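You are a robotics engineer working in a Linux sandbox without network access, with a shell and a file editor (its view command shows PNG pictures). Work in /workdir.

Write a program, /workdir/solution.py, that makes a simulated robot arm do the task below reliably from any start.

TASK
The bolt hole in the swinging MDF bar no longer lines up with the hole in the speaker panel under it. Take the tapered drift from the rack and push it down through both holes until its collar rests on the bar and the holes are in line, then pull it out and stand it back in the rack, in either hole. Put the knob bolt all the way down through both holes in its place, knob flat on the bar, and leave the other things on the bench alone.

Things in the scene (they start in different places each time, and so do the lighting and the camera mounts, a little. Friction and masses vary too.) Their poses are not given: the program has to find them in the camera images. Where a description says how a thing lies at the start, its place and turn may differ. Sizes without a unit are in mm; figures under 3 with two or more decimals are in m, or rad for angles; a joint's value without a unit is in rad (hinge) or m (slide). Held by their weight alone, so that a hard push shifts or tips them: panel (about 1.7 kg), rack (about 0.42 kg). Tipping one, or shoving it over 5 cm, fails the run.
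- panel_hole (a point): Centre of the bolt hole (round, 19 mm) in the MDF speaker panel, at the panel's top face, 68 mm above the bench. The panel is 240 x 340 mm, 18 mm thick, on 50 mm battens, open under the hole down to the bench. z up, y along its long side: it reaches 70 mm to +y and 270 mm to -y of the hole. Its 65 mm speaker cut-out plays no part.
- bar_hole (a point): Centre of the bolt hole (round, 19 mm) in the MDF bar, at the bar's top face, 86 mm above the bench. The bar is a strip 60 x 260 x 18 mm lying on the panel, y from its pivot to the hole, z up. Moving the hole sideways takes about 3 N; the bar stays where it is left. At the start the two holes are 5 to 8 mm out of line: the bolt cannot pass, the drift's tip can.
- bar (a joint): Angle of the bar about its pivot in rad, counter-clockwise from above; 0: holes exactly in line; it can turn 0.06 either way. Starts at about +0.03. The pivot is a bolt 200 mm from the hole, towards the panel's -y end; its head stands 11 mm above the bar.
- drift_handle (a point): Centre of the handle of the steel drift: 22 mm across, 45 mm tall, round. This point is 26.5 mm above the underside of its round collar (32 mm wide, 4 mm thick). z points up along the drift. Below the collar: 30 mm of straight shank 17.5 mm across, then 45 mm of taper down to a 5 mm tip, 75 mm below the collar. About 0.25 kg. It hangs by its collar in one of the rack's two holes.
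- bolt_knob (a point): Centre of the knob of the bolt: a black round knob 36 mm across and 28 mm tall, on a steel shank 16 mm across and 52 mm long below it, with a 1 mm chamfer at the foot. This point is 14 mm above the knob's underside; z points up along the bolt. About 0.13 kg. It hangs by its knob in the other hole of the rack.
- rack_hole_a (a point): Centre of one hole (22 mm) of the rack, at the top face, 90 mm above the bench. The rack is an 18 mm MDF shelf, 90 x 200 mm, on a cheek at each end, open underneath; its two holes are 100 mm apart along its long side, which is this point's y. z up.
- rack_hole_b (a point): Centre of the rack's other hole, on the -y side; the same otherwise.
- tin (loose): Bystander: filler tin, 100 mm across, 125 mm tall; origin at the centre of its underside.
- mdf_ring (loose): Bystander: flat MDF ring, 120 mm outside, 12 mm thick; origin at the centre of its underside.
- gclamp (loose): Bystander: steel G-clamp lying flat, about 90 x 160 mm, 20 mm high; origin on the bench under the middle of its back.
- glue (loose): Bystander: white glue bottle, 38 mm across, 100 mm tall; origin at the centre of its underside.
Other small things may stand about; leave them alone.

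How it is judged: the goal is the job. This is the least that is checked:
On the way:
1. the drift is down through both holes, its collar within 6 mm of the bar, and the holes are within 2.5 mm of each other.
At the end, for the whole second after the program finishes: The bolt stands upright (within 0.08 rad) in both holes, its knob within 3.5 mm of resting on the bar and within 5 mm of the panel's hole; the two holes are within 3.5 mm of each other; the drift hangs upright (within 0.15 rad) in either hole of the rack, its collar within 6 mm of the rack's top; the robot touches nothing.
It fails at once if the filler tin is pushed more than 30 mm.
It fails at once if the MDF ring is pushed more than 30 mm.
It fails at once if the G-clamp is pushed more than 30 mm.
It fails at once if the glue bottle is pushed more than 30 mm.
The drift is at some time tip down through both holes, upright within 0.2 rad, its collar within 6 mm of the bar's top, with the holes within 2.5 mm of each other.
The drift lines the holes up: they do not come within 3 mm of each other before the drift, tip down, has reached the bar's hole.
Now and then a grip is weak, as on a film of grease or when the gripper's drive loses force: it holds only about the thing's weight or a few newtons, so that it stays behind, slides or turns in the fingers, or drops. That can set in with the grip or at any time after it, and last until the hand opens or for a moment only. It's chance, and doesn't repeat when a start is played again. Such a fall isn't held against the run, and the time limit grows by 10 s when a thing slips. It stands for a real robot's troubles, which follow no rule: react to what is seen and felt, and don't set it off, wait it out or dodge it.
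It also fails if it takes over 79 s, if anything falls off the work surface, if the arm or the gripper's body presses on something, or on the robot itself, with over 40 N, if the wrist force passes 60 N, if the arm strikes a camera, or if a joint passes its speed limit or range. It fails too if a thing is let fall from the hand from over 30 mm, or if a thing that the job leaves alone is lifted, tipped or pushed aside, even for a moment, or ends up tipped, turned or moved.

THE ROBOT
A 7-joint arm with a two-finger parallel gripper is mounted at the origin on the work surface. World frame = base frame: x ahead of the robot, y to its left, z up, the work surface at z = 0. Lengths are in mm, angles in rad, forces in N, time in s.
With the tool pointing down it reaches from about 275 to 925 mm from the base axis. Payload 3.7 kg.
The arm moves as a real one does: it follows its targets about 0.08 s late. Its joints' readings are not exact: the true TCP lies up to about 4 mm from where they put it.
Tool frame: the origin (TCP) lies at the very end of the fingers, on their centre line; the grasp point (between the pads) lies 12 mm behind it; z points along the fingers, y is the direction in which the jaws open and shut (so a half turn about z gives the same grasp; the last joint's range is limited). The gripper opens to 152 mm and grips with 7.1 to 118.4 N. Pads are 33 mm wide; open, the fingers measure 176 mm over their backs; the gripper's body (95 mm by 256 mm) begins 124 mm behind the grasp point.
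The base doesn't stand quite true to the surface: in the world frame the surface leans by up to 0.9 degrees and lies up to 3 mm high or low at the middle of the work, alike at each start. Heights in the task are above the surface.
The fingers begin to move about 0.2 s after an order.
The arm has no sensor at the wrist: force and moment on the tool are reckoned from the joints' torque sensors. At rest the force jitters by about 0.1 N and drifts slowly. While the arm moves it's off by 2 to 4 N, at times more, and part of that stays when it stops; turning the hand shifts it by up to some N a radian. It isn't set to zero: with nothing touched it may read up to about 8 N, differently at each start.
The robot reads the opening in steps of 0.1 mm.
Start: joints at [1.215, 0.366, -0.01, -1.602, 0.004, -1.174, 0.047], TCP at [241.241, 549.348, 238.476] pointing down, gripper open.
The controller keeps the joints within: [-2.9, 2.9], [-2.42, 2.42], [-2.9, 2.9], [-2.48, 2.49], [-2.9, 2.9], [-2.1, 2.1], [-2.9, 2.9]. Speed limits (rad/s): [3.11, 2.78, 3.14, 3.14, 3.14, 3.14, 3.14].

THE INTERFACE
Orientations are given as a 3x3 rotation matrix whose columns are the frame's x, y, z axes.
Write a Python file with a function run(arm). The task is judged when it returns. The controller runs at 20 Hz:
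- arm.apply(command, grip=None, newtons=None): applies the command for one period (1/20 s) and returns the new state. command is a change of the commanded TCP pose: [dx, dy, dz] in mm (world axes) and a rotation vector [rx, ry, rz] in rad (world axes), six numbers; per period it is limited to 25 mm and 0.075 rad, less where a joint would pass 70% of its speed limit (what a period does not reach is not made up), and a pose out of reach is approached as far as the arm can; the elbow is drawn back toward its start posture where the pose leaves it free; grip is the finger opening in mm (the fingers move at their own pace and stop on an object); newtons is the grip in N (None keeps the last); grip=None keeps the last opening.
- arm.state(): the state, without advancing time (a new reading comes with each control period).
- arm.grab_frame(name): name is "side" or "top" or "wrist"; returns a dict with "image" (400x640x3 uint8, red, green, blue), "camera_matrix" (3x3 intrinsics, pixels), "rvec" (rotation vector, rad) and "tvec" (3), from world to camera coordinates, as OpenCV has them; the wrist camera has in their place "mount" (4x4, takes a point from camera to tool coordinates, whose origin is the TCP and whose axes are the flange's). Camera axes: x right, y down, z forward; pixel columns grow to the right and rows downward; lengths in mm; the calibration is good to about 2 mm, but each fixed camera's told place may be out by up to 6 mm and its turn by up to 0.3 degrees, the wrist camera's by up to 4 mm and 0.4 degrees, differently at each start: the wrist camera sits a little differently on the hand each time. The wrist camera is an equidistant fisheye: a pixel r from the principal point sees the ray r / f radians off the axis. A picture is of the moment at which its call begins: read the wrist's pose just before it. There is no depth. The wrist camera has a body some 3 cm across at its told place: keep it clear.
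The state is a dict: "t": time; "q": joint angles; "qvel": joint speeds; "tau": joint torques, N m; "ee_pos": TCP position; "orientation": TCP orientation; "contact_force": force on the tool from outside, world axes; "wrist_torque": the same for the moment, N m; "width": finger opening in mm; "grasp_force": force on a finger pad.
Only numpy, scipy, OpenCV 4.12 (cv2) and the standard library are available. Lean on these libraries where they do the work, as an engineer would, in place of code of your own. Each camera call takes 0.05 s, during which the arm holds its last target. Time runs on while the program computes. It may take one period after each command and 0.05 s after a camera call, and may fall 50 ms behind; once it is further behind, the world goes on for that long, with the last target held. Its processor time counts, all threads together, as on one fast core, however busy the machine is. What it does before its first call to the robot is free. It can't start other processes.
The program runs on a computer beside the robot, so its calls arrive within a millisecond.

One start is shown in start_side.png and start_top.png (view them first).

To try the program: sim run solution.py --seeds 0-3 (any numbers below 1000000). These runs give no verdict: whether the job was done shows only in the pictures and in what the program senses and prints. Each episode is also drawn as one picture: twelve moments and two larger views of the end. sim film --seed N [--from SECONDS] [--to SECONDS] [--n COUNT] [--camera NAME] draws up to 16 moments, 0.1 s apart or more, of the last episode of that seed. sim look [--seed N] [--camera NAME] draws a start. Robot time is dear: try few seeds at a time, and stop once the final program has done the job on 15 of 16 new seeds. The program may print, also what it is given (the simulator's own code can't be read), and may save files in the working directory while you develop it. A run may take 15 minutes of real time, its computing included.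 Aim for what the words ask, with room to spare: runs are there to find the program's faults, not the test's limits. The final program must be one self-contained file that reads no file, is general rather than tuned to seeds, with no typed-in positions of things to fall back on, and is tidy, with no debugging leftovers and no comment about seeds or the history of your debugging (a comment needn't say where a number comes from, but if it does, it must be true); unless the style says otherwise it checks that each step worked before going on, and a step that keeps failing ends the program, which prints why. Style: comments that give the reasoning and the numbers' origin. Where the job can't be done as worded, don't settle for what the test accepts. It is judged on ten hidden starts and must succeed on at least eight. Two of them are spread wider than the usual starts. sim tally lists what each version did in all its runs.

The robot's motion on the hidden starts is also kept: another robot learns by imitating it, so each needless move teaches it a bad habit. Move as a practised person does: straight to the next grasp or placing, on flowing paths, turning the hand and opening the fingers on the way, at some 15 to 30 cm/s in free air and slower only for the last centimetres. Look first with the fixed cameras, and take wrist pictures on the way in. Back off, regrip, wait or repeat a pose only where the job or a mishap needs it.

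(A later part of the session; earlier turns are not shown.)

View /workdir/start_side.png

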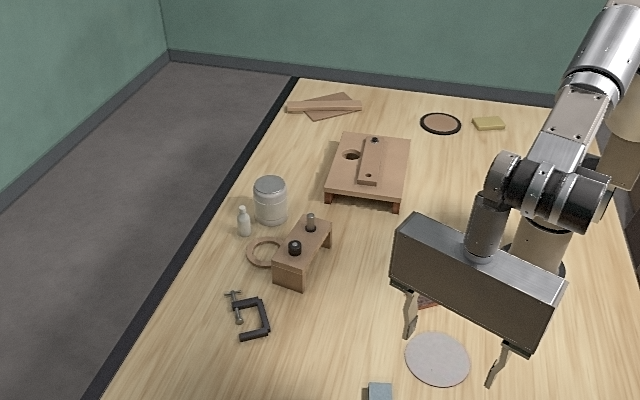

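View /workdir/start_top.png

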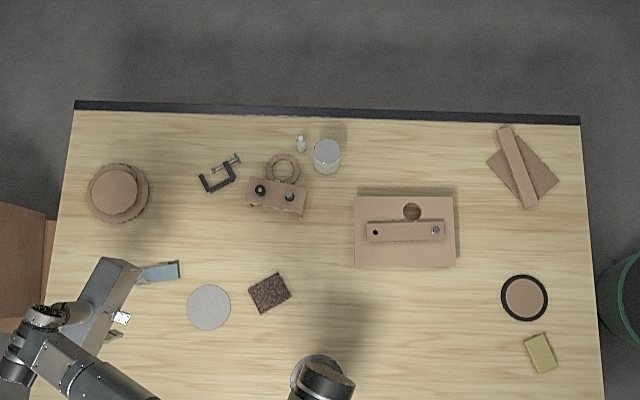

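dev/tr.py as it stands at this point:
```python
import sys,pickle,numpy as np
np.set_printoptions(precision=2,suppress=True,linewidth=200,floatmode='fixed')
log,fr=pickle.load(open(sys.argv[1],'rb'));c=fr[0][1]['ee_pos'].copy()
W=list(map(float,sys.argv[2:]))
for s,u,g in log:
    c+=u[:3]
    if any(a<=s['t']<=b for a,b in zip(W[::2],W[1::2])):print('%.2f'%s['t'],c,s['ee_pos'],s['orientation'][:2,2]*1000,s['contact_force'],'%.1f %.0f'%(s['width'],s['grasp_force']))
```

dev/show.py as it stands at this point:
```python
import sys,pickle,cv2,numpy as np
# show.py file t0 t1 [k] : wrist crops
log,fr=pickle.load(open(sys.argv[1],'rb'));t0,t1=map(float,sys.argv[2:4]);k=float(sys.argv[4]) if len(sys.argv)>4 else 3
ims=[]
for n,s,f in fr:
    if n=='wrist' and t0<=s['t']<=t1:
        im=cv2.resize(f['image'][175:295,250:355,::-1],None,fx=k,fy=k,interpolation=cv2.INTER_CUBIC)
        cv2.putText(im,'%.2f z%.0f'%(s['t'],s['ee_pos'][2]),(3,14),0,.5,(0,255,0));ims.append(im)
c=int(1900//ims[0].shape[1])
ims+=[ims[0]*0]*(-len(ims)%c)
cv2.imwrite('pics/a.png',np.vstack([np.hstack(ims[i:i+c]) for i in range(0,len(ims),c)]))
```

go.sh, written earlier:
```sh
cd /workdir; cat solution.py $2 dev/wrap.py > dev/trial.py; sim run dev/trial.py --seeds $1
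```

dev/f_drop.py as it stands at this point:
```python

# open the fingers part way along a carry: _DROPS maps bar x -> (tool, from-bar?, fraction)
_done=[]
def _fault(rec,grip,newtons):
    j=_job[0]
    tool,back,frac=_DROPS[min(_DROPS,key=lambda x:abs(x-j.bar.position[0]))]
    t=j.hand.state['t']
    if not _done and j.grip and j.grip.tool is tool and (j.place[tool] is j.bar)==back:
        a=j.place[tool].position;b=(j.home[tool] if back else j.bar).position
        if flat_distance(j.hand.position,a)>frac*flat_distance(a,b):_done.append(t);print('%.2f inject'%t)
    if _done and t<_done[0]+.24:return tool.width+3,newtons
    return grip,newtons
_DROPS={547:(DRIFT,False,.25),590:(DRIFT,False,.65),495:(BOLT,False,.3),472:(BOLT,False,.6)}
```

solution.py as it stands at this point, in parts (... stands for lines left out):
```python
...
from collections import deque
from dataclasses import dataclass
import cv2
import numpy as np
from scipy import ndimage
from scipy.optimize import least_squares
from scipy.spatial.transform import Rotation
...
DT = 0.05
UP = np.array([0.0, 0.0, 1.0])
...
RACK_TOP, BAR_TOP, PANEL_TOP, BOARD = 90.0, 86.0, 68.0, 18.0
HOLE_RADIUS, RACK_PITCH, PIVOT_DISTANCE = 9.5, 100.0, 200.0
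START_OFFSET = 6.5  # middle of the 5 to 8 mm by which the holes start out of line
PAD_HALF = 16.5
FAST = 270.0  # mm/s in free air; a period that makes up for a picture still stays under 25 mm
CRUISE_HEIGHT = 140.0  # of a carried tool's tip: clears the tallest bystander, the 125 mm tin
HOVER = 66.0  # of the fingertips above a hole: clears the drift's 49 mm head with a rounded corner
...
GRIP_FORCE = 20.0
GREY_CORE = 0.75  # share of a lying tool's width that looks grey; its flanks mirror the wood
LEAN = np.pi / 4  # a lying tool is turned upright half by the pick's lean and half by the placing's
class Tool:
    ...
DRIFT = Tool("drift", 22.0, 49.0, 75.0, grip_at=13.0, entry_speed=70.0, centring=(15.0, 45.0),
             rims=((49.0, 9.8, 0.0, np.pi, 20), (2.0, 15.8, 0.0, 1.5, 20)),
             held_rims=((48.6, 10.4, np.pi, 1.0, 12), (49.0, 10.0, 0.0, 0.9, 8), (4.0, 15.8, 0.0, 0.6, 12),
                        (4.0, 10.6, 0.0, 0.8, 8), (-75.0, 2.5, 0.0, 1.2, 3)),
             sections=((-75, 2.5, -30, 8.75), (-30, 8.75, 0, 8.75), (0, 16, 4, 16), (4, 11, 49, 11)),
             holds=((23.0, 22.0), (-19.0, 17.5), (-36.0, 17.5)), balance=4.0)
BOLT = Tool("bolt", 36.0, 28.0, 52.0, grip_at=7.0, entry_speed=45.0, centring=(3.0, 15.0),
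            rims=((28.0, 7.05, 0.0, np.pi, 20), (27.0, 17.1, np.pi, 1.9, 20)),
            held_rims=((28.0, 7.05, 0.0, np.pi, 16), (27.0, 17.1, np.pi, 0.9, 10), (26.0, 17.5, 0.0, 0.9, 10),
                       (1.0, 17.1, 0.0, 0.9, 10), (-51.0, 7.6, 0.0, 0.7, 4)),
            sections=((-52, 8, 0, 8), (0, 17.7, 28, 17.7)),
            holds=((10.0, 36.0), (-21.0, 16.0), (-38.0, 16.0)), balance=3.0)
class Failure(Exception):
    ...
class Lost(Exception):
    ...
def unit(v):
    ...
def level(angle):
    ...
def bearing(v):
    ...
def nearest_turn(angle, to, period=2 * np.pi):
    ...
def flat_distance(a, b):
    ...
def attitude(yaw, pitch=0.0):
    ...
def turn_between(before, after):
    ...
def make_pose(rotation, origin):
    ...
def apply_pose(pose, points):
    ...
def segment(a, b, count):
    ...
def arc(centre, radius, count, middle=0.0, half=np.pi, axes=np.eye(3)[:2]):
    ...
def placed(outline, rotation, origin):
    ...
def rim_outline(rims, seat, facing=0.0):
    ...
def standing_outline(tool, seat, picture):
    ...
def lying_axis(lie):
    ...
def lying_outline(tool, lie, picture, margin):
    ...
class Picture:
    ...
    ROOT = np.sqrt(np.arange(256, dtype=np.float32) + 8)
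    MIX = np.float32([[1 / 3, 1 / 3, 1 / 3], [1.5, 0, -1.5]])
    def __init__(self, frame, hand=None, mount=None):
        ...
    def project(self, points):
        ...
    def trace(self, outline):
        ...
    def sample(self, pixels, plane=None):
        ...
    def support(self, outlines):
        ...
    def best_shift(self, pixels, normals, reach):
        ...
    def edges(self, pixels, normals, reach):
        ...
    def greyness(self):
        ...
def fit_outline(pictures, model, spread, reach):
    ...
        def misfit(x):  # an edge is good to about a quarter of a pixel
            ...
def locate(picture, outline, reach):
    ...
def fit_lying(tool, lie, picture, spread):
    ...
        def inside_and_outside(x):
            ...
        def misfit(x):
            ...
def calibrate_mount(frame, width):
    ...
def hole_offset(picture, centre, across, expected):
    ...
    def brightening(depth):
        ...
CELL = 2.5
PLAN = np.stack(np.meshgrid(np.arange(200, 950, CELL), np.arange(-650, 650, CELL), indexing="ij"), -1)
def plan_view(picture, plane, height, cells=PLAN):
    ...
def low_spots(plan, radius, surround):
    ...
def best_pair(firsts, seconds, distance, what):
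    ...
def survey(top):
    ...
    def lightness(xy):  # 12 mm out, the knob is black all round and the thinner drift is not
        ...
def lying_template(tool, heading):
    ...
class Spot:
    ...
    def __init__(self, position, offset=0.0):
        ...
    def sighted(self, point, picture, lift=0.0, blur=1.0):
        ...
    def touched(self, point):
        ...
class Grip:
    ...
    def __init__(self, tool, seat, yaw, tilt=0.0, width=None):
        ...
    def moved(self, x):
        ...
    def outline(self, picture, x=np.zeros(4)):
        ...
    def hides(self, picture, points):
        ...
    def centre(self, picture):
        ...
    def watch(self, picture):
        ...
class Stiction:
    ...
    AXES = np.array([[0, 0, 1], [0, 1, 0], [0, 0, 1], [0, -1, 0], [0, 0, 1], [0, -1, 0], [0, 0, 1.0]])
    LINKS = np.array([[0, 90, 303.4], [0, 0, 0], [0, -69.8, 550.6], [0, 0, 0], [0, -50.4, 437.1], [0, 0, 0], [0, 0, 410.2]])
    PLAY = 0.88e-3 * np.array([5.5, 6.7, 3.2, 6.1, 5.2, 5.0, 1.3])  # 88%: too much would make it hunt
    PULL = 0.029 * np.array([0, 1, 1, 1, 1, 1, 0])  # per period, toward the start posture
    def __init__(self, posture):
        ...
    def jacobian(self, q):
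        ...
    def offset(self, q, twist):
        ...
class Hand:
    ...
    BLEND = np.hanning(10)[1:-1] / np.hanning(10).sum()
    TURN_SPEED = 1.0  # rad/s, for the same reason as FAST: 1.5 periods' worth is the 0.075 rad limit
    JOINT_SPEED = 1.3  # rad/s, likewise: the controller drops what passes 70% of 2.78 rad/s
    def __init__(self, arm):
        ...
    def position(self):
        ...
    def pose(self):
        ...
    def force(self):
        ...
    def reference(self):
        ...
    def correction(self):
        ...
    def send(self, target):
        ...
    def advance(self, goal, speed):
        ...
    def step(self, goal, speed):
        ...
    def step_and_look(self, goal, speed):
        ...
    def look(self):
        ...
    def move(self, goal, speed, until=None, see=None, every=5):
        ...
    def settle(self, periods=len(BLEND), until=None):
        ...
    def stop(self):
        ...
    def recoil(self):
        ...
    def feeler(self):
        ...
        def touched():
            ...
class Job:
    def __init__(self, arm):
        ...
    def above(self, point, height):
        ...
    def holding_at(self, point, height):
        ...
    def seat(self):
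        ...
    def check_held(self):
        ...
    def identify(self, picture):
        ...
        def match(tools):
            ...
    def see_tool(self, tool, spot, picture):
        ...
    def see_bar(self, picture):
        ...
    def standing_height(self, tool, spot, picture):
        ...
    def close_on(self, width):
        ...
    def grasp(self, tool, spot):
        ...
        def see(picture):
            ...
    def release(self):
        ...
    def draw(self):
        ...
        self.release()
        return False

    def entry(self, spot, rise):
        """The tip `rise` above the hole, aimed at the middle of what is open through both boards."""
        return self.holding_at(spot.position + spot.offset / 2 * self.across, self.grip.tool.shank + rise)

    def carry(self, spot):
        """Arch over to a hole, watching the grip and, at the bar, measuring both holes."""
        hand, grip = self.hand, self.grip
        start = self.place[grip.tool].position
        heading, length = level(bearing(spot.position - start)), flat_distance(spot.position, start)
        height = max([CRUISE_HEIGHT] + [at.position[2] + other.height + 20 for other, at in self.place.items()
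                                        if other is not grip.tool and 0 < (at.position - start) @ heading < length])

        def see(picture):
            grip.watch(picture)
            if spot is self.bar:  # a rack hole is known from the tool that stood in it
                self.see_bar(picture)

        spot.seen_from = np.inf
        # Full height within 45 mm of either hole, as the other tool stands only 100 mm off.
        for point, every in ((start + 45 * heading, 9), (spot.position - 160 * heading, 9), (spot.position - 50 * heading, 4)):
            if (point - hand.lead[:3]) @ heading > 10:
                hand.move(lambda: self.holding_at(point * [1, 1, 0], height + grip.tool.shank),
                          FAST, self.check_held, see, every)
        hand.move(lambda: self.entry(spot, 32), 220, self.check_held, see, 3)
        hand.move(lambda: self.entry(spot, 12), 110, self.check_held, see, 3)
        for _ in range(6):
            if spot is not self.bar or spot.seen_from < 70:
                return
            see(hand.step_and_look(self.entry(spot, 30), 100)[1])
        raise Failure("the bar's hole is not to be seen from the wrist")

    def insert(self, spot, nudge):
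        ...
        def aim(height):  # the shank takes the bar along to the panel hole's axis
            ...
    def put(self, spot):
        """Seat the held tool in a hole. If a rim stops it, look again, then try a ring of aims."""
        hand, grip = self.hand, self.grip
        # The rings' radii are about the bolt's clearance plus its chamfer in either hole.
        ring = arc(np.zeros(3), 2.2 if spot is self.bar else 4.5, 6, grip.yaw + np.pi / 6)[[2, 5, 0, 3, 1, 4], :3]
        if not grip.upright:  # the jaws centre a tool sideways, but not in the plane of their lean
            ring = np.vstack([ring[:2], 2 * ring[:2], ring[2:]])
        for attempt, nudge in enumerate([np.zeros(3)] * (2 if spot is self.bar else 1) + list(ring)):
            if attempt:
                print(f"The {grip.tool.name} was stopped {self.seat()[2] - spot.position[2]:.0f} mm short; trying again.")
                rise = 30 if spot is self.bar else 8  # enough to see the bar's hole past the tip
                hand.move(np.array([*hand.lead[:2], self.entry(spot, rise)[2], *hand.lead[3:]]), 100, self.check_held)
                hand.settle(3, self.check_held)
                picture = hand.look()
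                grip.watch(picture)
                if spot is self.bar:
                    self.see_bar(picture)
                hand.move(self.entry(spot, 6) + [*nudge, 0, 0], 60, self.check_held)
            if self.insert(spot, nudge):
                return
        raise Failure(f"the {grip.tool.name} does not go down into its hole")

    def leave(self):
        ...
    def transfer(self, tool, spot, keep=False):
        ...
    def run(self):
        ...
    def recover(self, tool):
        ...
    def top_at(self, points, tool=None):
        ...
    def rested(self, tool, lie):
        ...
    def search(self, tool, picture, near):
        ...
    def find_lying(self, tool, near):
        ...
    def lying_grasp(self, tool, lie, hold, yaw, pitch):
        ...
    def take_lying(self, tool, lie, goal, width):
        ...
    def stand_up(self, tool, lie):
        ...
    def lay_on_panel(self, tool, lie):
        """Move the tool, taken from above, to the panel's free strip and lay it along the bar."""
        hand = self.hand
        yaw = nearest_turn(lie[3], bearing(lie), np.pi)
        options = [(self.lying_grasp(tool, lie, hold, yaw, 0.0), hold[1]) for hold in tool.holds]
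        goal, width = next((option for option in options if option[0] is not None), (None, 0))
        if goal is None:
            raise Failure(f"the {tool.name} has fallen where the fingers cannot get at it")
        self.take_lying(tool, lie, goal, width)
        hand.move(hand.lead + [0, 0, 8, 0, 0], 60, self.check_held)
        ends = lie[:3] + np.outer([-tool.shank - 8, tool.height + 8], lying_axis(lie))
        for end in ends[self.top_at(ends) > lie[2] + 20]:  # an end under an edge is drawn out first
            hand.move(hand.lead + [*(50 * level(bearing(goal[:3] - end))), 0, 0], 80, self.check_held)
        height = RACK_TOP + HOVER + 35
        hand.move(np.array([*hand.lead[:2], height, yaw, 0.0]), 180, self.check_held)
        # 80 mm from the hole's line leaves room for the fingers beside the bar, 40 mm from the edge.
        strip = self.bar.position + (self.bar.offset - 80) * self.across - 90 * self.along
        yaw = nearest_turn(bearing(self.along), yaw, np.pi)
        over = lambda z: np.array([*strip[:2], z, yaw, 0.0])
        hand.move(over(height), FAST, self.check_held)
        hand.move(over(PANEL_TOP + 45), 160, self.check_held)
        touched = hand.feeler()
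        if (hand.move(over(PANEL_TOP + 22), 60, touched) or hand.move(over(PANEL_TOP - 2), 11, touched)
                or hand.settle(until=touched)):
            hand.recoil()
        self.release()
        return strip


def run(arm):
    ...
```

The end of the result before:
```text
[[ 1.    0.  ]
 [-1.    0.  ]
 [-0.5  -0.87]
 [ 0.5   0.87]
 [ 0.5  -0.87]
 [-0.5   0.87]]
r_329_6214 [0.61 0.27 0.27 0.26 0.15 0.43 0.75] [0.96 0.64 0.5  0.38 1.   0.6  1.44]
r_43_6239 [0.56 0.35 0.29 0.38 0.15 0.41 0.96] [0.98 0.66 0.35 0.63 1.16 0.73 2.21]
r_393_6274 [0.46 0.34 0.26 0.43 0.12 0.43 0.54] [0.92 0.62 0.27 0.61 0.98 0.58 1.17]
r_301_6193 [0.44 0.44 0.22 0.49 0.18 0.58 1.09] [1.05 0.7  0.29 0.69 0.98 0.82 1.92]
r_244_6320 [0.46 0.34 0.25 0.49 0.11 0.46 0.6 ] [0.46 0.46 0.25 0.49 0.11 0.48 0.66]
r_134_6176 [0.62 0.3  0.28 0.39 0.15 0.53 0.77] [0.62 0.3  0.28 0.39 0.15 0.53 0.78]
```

```bash
cd /workdir && python3 - <<'E'
s=open('solution.py').read()
def rep(a,b):
    global s
    assert s.count(a)==1,a
    s=s.replace(a,b)
rep("""        yaw = nearest_turn(lie[3], bearing(lie), np.pi)
""","""        yaw = nearest_turn(lie[3] + np.pi, bearing(lie))  # camera toward the tip, as for standing it up
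        if abs(yaw - bearing(lie)) > 2.2:  # too near the last joint's 2.9 rad
            yaw = nearest_turn(yaw, bearing(lie), np.pi)
""")
open('solution.py','w').write(s)
s=open('dev/f_drop.py').read()
s=s.replace("547:(DRIFT,False,.25)","547:(DRIFT,True,.5)")
open('dev/f_drop.py','w').write(s)
E
bash dev/go.sh 0,4 "dev/f_log.py dev/f_drop.py"
```

```text
seed 0: ran (44.02 s, 1.27 s of it while the program computed)
  peaks (forces smoothed over 0.04 s; joint_speed as a share of its limit): {'wrist_N': 28.3, 'joint_speed': 0.41}
  printed:
    layout [ 547.5 -182.5   86. ] [530.56 198.24  90.  ] [532.5 297.5  90. ]
    3.05 grasp  drift [532.5  202.65  89.98] n=3 seat [ 0.16  0.46 13.66]
    5.60 carry  [ 545.96 -184.08   84.55] off 7.7 ledge True from 13
    7.35 insert True [ 553.32 -187.11   85.17] F [-1.19 -6.34 15.01] nudge [0. 0. 0.]
    9.10 inject
    The grip on the drift has gone slack.
    The drift has slid 28 mm and turned -0.05 rad in the fingers.
    The drift has left the fingers.
    10.25 standing_height  
    10.25 standing_height  
    10.90 search [576.51 107.92  14.99   1.5   -0.11] 
    10.90 stand_up False 
    15.43 take_lying  [-18.45   0.    -4.6 ] 1.68 w 17.2 [576.54  89.42  10.39]
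    20.23 lay_on_panel [ 449.2  -247.6    84.55] 
    20.32 standing_height  
    20.32 standing_height  
    21.48 search [ 456.87 -229.62   82.99    1.25   -0.11] 
    24.82 take_lying  [14.78 -0.   15.57] 0.89 w 21.5 [ 461.83 -208.66   83.53]
    31.12 insert True [532.27 203.48  89.68] F [ 3.82 -5.03  7.3 ] nudge [0. 0. 0.]
    33.02 stand_up True 
    34.37 grasp  drift [533.53 203.44  89.98] n=2 seat [-0.34  0.32 14.09]
    34.62 insert True [533.29 203.06  89.22] F [ 3.43 -2.34  8.22] nudge [0. 0. 0.]
    35.27 standing_height 0.0 
    36.82 grasp  bolt [529.61 302.27  90.  ] n=1 seat [-0.11  0.12  7.49]
    39.57 carry  [ 553.27 -186.03   84.56] off 1.0 ledge True from 15
    41.67 insert True [ 554.32 -186.28   79.76] F [ 2.34  1.67 25.61] nudge [0. 0. 0.]
    42.32 standing_height 0.0 
    Done: the bolt is seated through both holes and the drift is back in the rack.
    /workdir/data/r_43_6239.pkl
seed 4: ran (48.29 s, 0.94 s of it while the program computed)
  peaks (forces smoothed over 0.04 s; joint_speed as a share of its limit): {'wrist_N': 22.47, 'joint_speed': 0.48}
  printed:
    layout [ 467.5 -127.5   86. ] [436.25 346.99  90.  ] [462.5 247.5  90. ]
    2.75 grasp  drift [442.96 348.79  89.92] n=4 seat [ 0.24  0.19 13.67]
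    5.55 carry  [ 476.52 -127.02   84.82] off 7.4 ledge True from 11
    7.35 insert True [ 483.94 -129.08   84.79] F [-4.17  5.05  8.76] nudge [0. 0. 0.]
    10.20 carry  [442.96 348.79  89.92] off 0.0 ledge True from inf
    12.00 insert True [442.99 348.73  89.9 ] F [-2.91  1.13 10.21] nudge [0. 0. 0.]
    12.65 standing_height 0.0 
    14.20 grasp  bolt [465.15 251.01  89.84] n=2 seat [0.75 0.13 6.79]
    15.50 inject
    The grip on the bolt has gone slack.
    The bolt has left the fingers.
    16.65 standing_height  
    16.65 standing_height  
    17.30 search [499.07 -25.24  16.52   4.51   0.  ] 
    17.30 stand_up False 
    21.96 take_lying  [-20.93  -0.    -6.28] 1.57 w 15.0 [503.39  -4.76  10.24]
    27.31 lay_on_panel [ 382.96 -194.14   84.82] 
    27.41 standing_height  
    27.41 standing_height  
    28.61 search [ 376.51 -215.13   84.52    4.42    0.  ] 
    31.89 take_lying  [12.38 -0.   10.35] 0.79 w 35.5 [ 371.71 -230.47   83.09]
    37.49 insert True [465.72 250.24  90.47] F [-2.17  1.56 11.54] nudge [0. 0. 0.]
    40.59 stand_up True 
    41.99 grasp  bolt [464.39 252.9   89.88] n=2 seat [-0.22  0.11  7.84]
    44.29 carry  [ 482.53 -129.15   84.54] off 1.0 ledge True from 31
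    45.94 insert True [ 483.65 -129.51   84.83] F [-4.75  4.74 20.24] nudge [0. 0. 0.]
    46.59 standing_height 0.0 
    Done: the bolt is seated through both holes and the drift is back in the rack.
    /workdir/data/r_329_6214.pkl
seed 0 drawn, picture: /workdir/pics/film_43_0.png
seed 4 drawn, picture: /workdir/pics/film_43_4.png
2 run
```

```bash
cd /workdir && python3 dev/tr.py data/r_43_6239.pkl 39.4 42
```

View /workdir/pics/film_43_0.png

```text
39.42 [ 546.48 -170.45  184.74] [ 552.40 -153.83  207.50] [ 4.46 -0.99] [ 4.98 -2.74 -1.55] 35.6 20
39.47 [ 548.13 -175.91  179.74] [ 553.13 -162.86  200.69] [ 4.88 -1.34] [ 3.94 -3.37 -4.08] 35.6 20
39.52 [ 548.74 -182.81  170.12] [ 553.48 -170.96  193.66] [ 4.59 -1.70] [ 4.19 -1.98 -1.93] 35.6 20
39.62 [ 549.17 -185.33  161.42] [ 552.20 -183.36  178.26] [ 0.14 -1.70] [ 4.69 -3.55 -1.63] 35.6 20
39.67 [ 550.44 -185.59  158.11] [ 551.28 -186.22  171.35] [-2.00 -0.84] [ 3.00 -5.84 -3.02] 35.6 20
39.72 [ 551.36 -185.39  155.14] [ 550.98 -187.56  164.90] [-3.46 -0.39] [ 5.21 -4.99 -4.96] 35.6 20
39.77 [ 552.63 -185.49  152.59] [ 551.29 -187.24  159.87] [-4.25  0.25] [ 3.75 -4.30 -3.51] 35.6 20
39.82 [ 552.98 -186.29  150.45] [ 552.29 -186.20  156.19] [-3.89  0.87] [ 5.01 -2.81 -3.55] 35.6 20
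39.87 [ 552.71 -187.36  148.64] [ 553.45 -185.40  153.39] [-2.72  1.23] [ 4.68 -2.18 -3.48] 35.6 20
39.92 [ 552.25 -188.23  146.95] [ 553.99 -185.17  151.09] [-1.67  1.44] [ 4.99 -3.08 -3.23] 35.6 20
39.97 [ 552.13 -188.66  145.17] [ 553.87 -185.41  149.11] [-0.96  1.49] [ 4.61 -4.12 -4.12] 35.6 20
40.02 [ 552.43 -188.68  143.13] [ 553.52 -185.72  147.29] [-0.48  1.53] [ 5.33 -3.47 -3.24] 35.6 20
40.07 [ 552.97 -188.21  140.66] [ 553.50 -185.88  145.40] [0.13 1.53] [ 3.62 -3.08 -4.41] 35.6 20
40.12 [ 553.33 -187.80  137.78] [ 553.72 -186.32  143.23] [0.30 0.35] [ 3.23 -3.85 -2.72] 35.6 20
40.17 [ 553.52 -187.25  134.66] [ 554.14 -186.41  140.56] [ 0.64 -0.21] [ 5.25 -2.37 -2.04] 35.6 20
40.22 [ 553.52 -186.99  131.53] [ 554.38 -186.18  137.40] [ 0.67 -0.18] [ 5.38 -3.82 -3.67] 35.6 20
40.27 [ 553.59 -187.00  128.65] [ 554.32 -185.90  134.00] [0.27 0.03] [ 4.57 -3.07 -2.83] 35.6 20
40.32 [ 553.80 -187.09  126.10] [ 554.10 -185.78  130.71] [-0.35  0.27] [ 4.27 -2.72 -4.78] 35.6 20
40.37 [ 554.08 -187.10  123.73] [ 554.02 -185.89  127.76] [-0.82  0.38] [ 4.04 -2.72 -3.19] 35.6 20
40.42 [ 554.24 -186.99  121.28] [ 554.14 -186.15  125.17] [-0.92  0.31] [ 4.32 -2.35 -2.46] 35.6 20
40.47 [ 554.23 -186.78  118.56] [ 554.39 -186.33  122.75] [-0.67  0.16] [ 4.70 -2.41 -2.73] 35.6 20
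40.52 [ 554.11 -186.62  115.51] [ 554.59 -186.36  120.25] [-0.29  0.03] [ 4.60 -3.12 -1.69] 35.6 20
40.57 [ 553.99 -186.56  112.20] [ 554.63 -186.25  117.49] [ 0.06 -0.02] [ 4.87 -1.75 -3.19] 35.6 20
40.62 [ 553.97 -186.59  108.80] [ 554.54 -186.14  114.44] [ 0.24 -0.04] [ 5.44 -3.14 -2.71] 35.6 20
40.67 [ 554.02 -186.64  105.53] [ 554.41 -186.09  111.14] [ 0.21 -0.02] [ 4.75 -2.42 -1.52] 35.6 20
40.72 [ 554.10 -186.66  102.56] [ 554.31 -186.10  107.75] [-0.01  0.05] [ 3.80 -3.97 -3.29] 35.6 20
40.77 [ 554.18 -186.65  100.00] [ 554.25 -186.13  104.51] [-0.33  0.10] [ 4.28 -2.69 -4.14] 35.6 20
40.82 [ 554.23 -186.63   97.93] [ 554.25 -186.13  101.58] [-0.65  0.18] [ 4.49 -2.84 -3.57] 35.6 20
40.87 [ 554.25 -186.62   96.30] [ 554.23 -186.13   99.13] [-0.93  0.26] [ 2.93 -2.34 -2.29] 35.6 20
40.92 [ 554.28 -186.63   95.04] [ 554.25 -186.10   97.22] [-1.05  0.29] [ 3.50 -3.68 -2.58] 35.6 20
40.97 [ 554.28 -186.65   94.02] [ 554.30 -186.11   95.82] [-0.98  0.28] [ 4.18 -2.84 -2.98] 35.6 20
41.02 [ 554.25 -186.65   93.16] [ 554.39 -186.15   94.80] [-0.73  0.19] [ 4.59 -3.99 -3.05] 35.6 20
41.07 [ 554.19 -186.62   92.37] [ 554.48 -186.21   94.03] [-0.41  0.08] [ 4.39 -2.63 -3.09] 35.6 20
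41.12 [ 554.13 -186.58   91.61] [ 554.53 -186.22   93.38] [-0.08  0.01] [ 5.04 -3.23 -3.00] 35.6 20
41.17 [ 554.08 -186.57   90.84] [ 554.53 -186.22   92.73] [ 0.13 -0.07] [ 5.86 -3.40 -3.89] 35.6 20
41.22 [ 554.08 -186.57   90.08] [ 554.51 -186.23   92.07] [ 0.30 -0.11] [ 5.97 -3.48 -3.72] 35.6 20
41.27 [ 554.08 -186.57   89.31] [ 554.59 -186.23   91.45] [ 0.51 -0.18] [ 4.87 -2.78  0.13] 35.6 20
41.32 [ 554.01 -186.57   88.55] [ 554.71 -186.26   90.78] [ 0.76 -0.29] [ 5.87 -4.01  0.20] 35.6 20
41.37 [ 553.92 -186.54   87.79] [ 554.73 -186.28   90.02] [ 0.87 -0.33] [ 5.74 -2.93 -0.47] 35.6 20
41.42 [ 553.88 -186.53   87.02] [ 554.64 -186.22   89.19] [ 0.80 -0.26] [ 5.61 -2.23  0.25] 35.6 20
41.47 [ 553.92 -186.57   86.26] [ 554.52 -186.20   88.36] [ 0.64 -0.22] [ 5.37 -2.60 -0.12] 35.6 20
41.52 [ 553.99 -186.58   85.49] [ 554.42 -186.17   87.53] [ 0.42 -0.13] [ 3.56 -1.53  3.08] 35.6 20
41.57 [ 554.05 -186.61   84.73] [ 554.47 -186.20   87.25] [ 0.11 -0.10] [ 2.34  1.67 25.61] 35.6 20
41.62 [ 560.35 -188.01   97.99] [ 554.54 -186.20   87.20] [ 0.03 -0.14] [ 2.27  1.74 28.45] 35.6 20
41.72 [ 558.27 -187.52   95.54] [ 554.89 -186.33   88.93] [ 1.75 -0.51] [ 3.11 -2.11 -2.92] 35.6 20
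41.77 [ 556.76 -187.16   93.61] [ 554.84 -186.34   89.10] [ 1.72 -0.48] [ 4.00 -2.76 -3.88] 35.6 20
41.82 [ 555.65 -186.89   92.09] [ 554.87 -186.36   89.09] [ 1.71 -0.46] [ 4.26 -2.98 -3.33] 35.6 20
41.87 [ 554.72 -186.67   90.89] [ 554.91 -186.38   89.07] [ 1.69 -0.46] [ 4.07 -2.92 -3.36] 35.6 20
41.92 [ 553.99 -186.49   89.95] [ 554.99 -186.37   89.06] [ 1.71 -0.48] [ 4.84 -2.87 -2.52] 40.5 0
41.97 [ 553.71 -186.43   89.84] [ 555.05 -186.39   89.04] [ 1.72 -0.49] [ 4.88 -3.13 -2.15] 49.5 0
```

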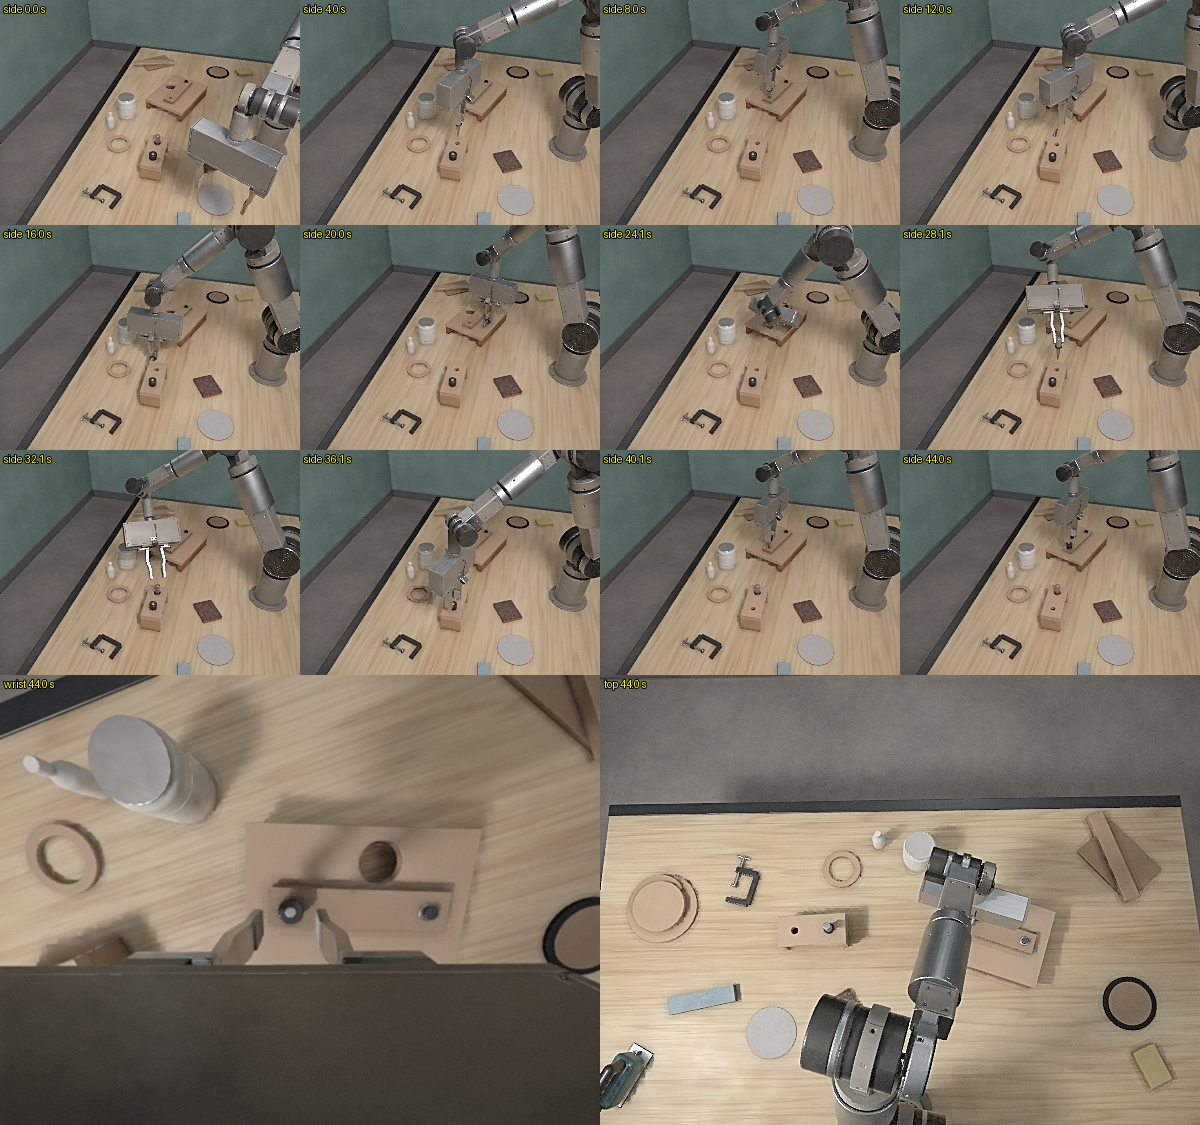

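```bash
cd /workdir && cat > dev/f_miss.py <<'E'

_c=Job.carry;_m=[]
def _carry(self,spot):
    _c(self,spot)
    if spot is self.bar and self.grip.tool is BOLT and not _m:
        _m.append(1);spot.position=spot.position+4.5*self.along;print('inject miss')
Job.carry=_carry
E
bash dev/go.sh 12 "dev/f_log.py dev/f_miss.py"
```

```text
seed 12: ran (27.45 s)
  peaks (forces smoothed over 0.04 s; joint_speed as a share of its limit): {'wrist_N': 27.39, 'joint_speed': 0.21}
  printed:
    layout [ 585.  -112.5   86. ] [478.54 116.59  90.  ] [457.5 215.   90. ]
    3.10 grasp  drift [480.26 113.4   89.97] n=2 seat [ 0.16 -0.06 13.77]
    5.10 carry  [ 586.87 -117.67   84.68] off 7.0 ledge True from 17
    6.90 insert True [ 593.91 -119.28   84.93] F [-3.6   6.36 16.13] nudge [0. 0. 0.]
    8.85 carry  [480.26 113.4   89.97] off 0.0 ledge True from inf
    10.65 insert True [480.37 113.33  89.93] F [-0.28  2.1   9.38] nudge [0. 0. 0.]
    11.30 standing_height 0.0 
    12.85 grasp  bolt [457.78 211.37  90.  ] n=1 seat [-0.96 -0.    7.  ]
    15.20 carry  [ 592.76 -118.86   84.71] off 0.9 ledge True from 30
    inject miss
    15.85 insert False [ 593.81 -115.44  136.3 ] F [-2.3   2.52 14.06] nudge [0. 0. 0.]
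    The bolt was stopped 52 mm short; trying again.
    17.30 insert False [ 594.14 -114.66  135.87] F [-0.19  4.52 26.21] nudge [0. 0. 0.]
    The bolt was stopped 51 mm short; trying again.
    18.75 insert False [ 596.22 -115.06  135.6 ] F [-0.14  3.28 13.12] nudge [ 2.15 -0.47  0.  ]
    The bolt was stopped 51 mm short; trying again.
    20.25 insert False [ 593.49 -114.8   134.08] F [ 2.29  3.6  33.79] nudge [-2.15  0.47  0.  ]
    The bolt was stopped 49 mm short; trying again.
    The bolt has slid 0 mm and turned -0.08 rad in the fingers.
    21.85 insert False [ 592.22 -120.74  133.16] F [ 0.13  4.49 24.99] nudge [-1.48 -1.63  0.  ]
    The bolt was stopped 48 mm short; trying again.
    25.10 insert True [ 594.92 -117.52   81.58] F [-2.95  2.89 10.43] nudge [1.48 1.63 0.  ]
    25.75 standing_height 0.0 
    Done: the bolt is seated through both holes and the drift is back in the rack.
    /workdir/data/r_322_6211.pkl
seed 12 drawn, picture: /workdir/pics/film_44_12.png
1 run
```

```bash
cd /workdir && python3 dev/show.py data/r_322_6211.pkl 14.3 23.5 3
```

View /workdir/pics/a.png

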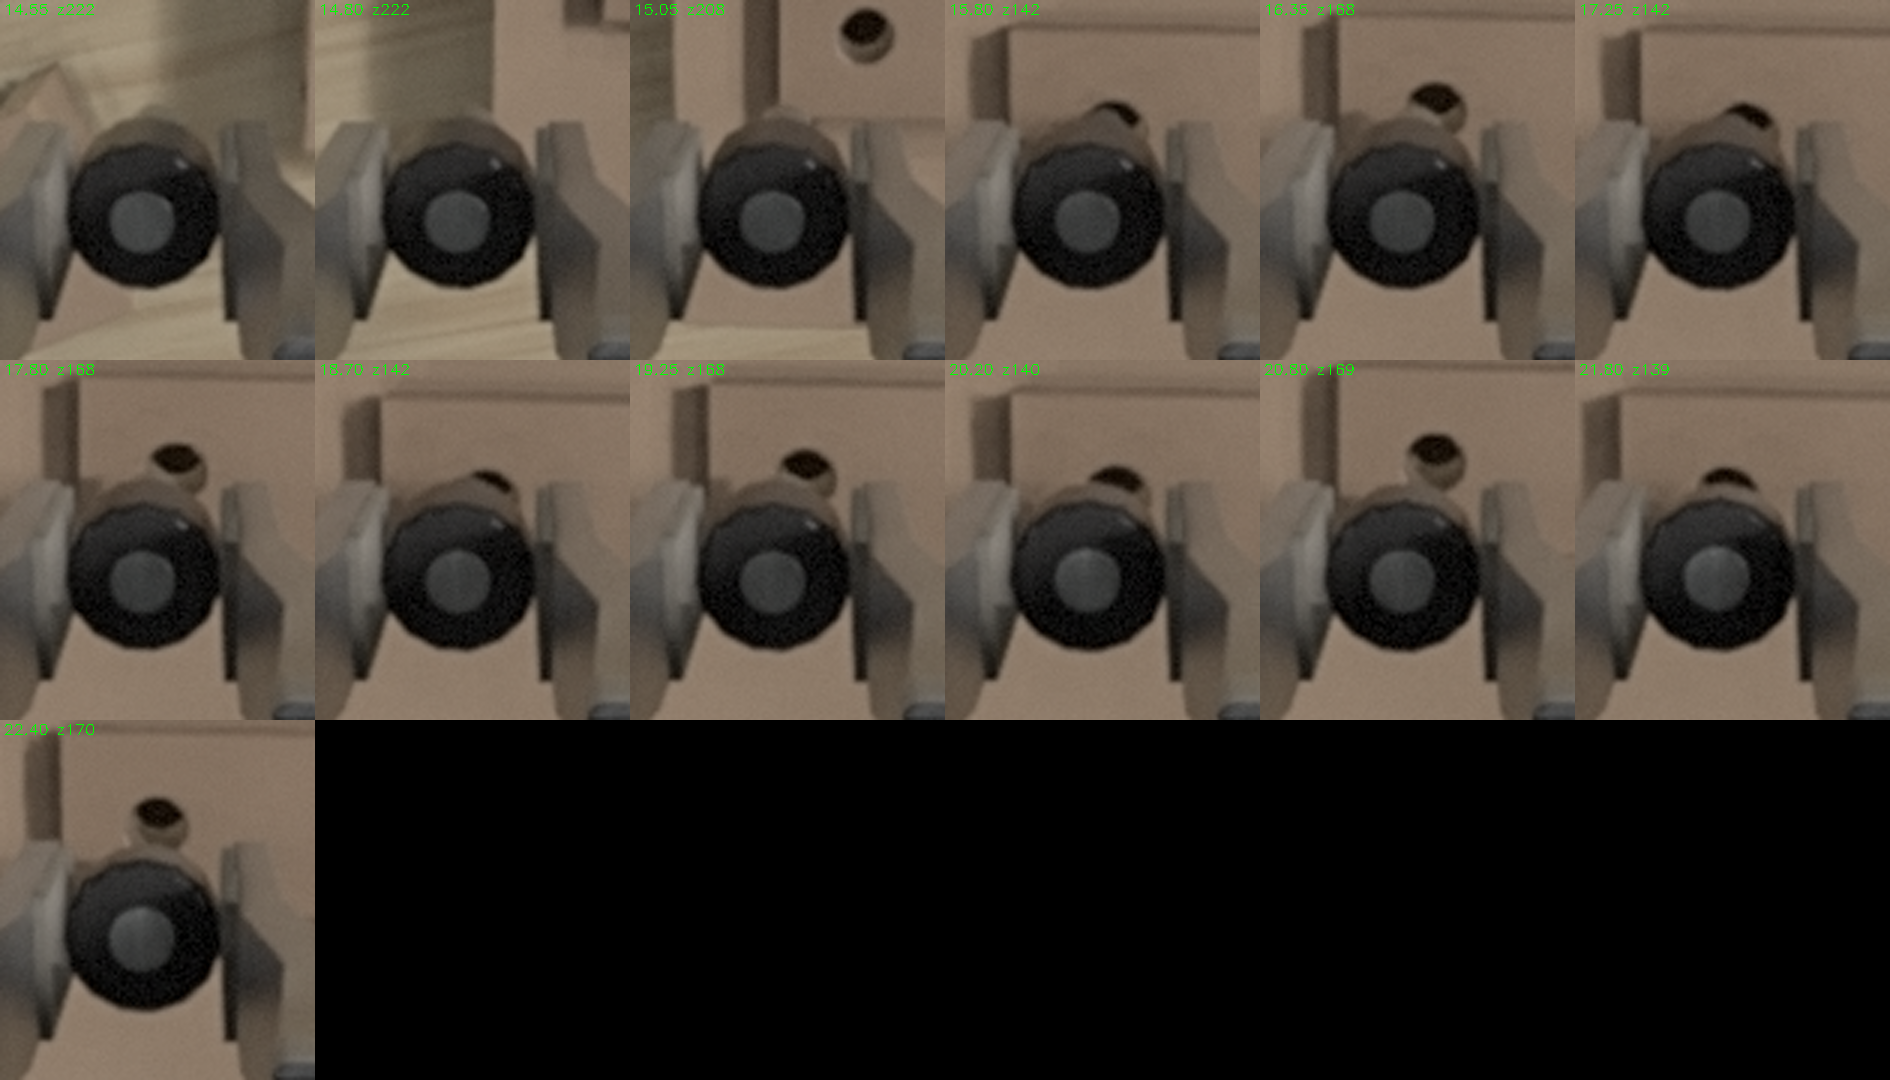

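```bash
cd /workdir && python3 - <<'E'
s=open('solution.py').read()
def rep(a,b):
    global s
    assert s.count(a)==1,a
    s=s.replace(a,b)
rep("""                rise = 30 if spot is self.bar else 8  # enough to see the bar's hole past the tip
                hand.move(np.array([*hand.lead[:2], self.entry(spot, rise)[2], *hand.lead[3:]]), 100, self.check_held)
                hand.settle(3, self.check_held)
""","""                hand.move(np.array([*hand.lead[:2], self.entry(spot, 12)[2], *hand.lead[3:]]), 100, self.check_held)
                if spot is self.bar:
                    hand.move(self.peering(spot), 100, self.check_held)
                hand.settle(5, self.check_held)
""")
rep("""                hand.move(self.entry(spot, 6) + [*nudge, 0, 0], 60, self.check_held)
""","""                hand.move(self.entry(spot, 10) + [*nudge, 0, 0], 60, self.check_held)
""")
rep("see(hand.step_and_look(self.entry(spot, 30), 100)[1])","see(hand.step_and_look(self.peering(spot), 100)[1])")
rep("""    def carry(self, spot):
""","""    def peering(self, spot):
        \"\"\"High enough and far enough back for the camera to see all of the hole past the knob.\"\"\"
        return self.entry(spot, 25) - [*(14 * self.across), 0, 0]

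    def carry(self, spot):
""")
rep("""        for _ in range(6):
            if spot is not self.bar or spot.seen_from < 70:
                return
            see(""","""        if spot is not self.bar or spot.seen_from < 70:
            return
        for _ in range(8):
            see(""")
rep("""self.peering(spot), 100)[1])
""","""self.peering(spot), 100)[1])
            if spot.seen_from < 70:
                hand.move(self.entry(spot, 12), 110, self.check_held)
                return
""")
open('solution.py','w').write(s)
E
sed -n '/def carry/,/def insert/p' solution.py; bash dev/go.sh 12 "dev/f_log.py dev/f_miss.py"
```

```text
    def carry(self, spot):
        """Arch over to a hole, watching the grip and, at the bar, measuring both holes."""
        hand, grip = self.hand, self.grip
        start = self.place[grip.tool].position
        heading, length = level(bearing(spot.position - start)), flat_distance(spot.position, start)
        height = max([CRUISE_HEIGHT] + [at.position[2] + other.height + 20 for other, at in self.place.items()
                                        if other is not grip.tool and 0 < (at.position - start) @ heading < length])

        def see(picture):
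            grip.watch(picture)
            if spot is self.bar:  # a rack hole is known from the tool that stood in it
                self.see_bar(picture)

        spot.seen_from = np.inf
        # Full height within 45 mm of either hole, as the other tool stands only 100 mm off.
        for point, every in ((start + 45 * heading, 9), (spot.position - 160 * heading, 9), (spot.position - 50 * heading, 4)):
            if (point - hand.lead[:3]) @ heading > 10:
                hand.move(lambda: self.holding_at(point * [1, 1, 0], height + grip.tool.shank),
                          FAST, self.check_held, see, every)
        hand.move(lambda: self.entry(spot, 32), 220, self.check_held, see, 3)
        hand.move(lambda: self.entry(spot, 12), 110, self.check_held, see, 3)
        if spot is not self.bar or spot.seen_from < 70:
            return
        for _ in range(8):
            see(hand.step_and_look(self.peering(spot), 100)[1])
            if spot.seen_from < 70:
                hand.move(self.entry(spot, 12), 110, self.check_held)
                return
        raise Failure("the bar's hole is not to be seen from the wrist")

    def insert(self, spot, nudge):
seed 12: ran (24.55 s)
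  peaks (forces smoothed over 0.04 s; joint_speed as a share of its limit): {'wrist_N': 23.14, 'joint_speed': 0.21}
  printed:
    layout [ 585.  -112.5   86. ] [478.54 116.59  90.  ] [457.5 215.   90. ]
    3.10 grasp  drift [480.26 113.4   89.97] n=2 seat [ 0.16 -0.06 13.77]
    5.10 carry  [ 586.87 -117.67   84.68] off 7.0 ledge True from 17
    6.90 insert True [ 593.91 -119.28   84.93] F [-3.6   6.36 16.13] nudge [0. 0. 0.]
    8.85 carry  [480.26 113.4   89.97] off 0.0 ledge True from inf
    10.65 insert True [480.37 113.33  89.93] F [-0.28  2.1   9.38] nudge [0. 0. 0.]
    11.30 standing_height 0.0 
    12.85 grasp  bolt [457.78 211.37  90.  ] n=1 seat [-0.96 -0.    7.  ]
    15.20 carry  [ 592.76 -118.87   84.71] off 0.9 ledge True from 30
    inject miss
    15.85 insert False [ 593.81 -115.45  136.3 ] F [-2.31  2.52 14.06] nudge [0. 0. 0.]
    The bolt was stopped 52 mm short; trying again.
    The grip on the bolt has gone slack.
    17.55 insert False [ 593.63 -119.54  139.29] F [-1.41  4.29 15.74] nudge [0. 0. 0.]
    The bolt was stopped 55 mm short; trying again.
    19.20 insert False [ 595.57 -119.4   140.09] F [-1.2  4.4  9.4] nudge [ 2.15 -0.47  0.  ]
    The bolt was stopped 56 mm short; trying again.
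    22.20 insert True [ 591.85 -119.01   88.23] F [-1.83  5.06 23.9 ] nudge [-2.15  0.47  0.  ]
    22.85 standing_height 0.0 
    Done: the bolt is seated through both holes and the drift is back in the rack.
    /workdir/data/r_322_6211.pkl
seed 12 drawn, picture: /workdir/pics/film_45_12.png
1 run
```

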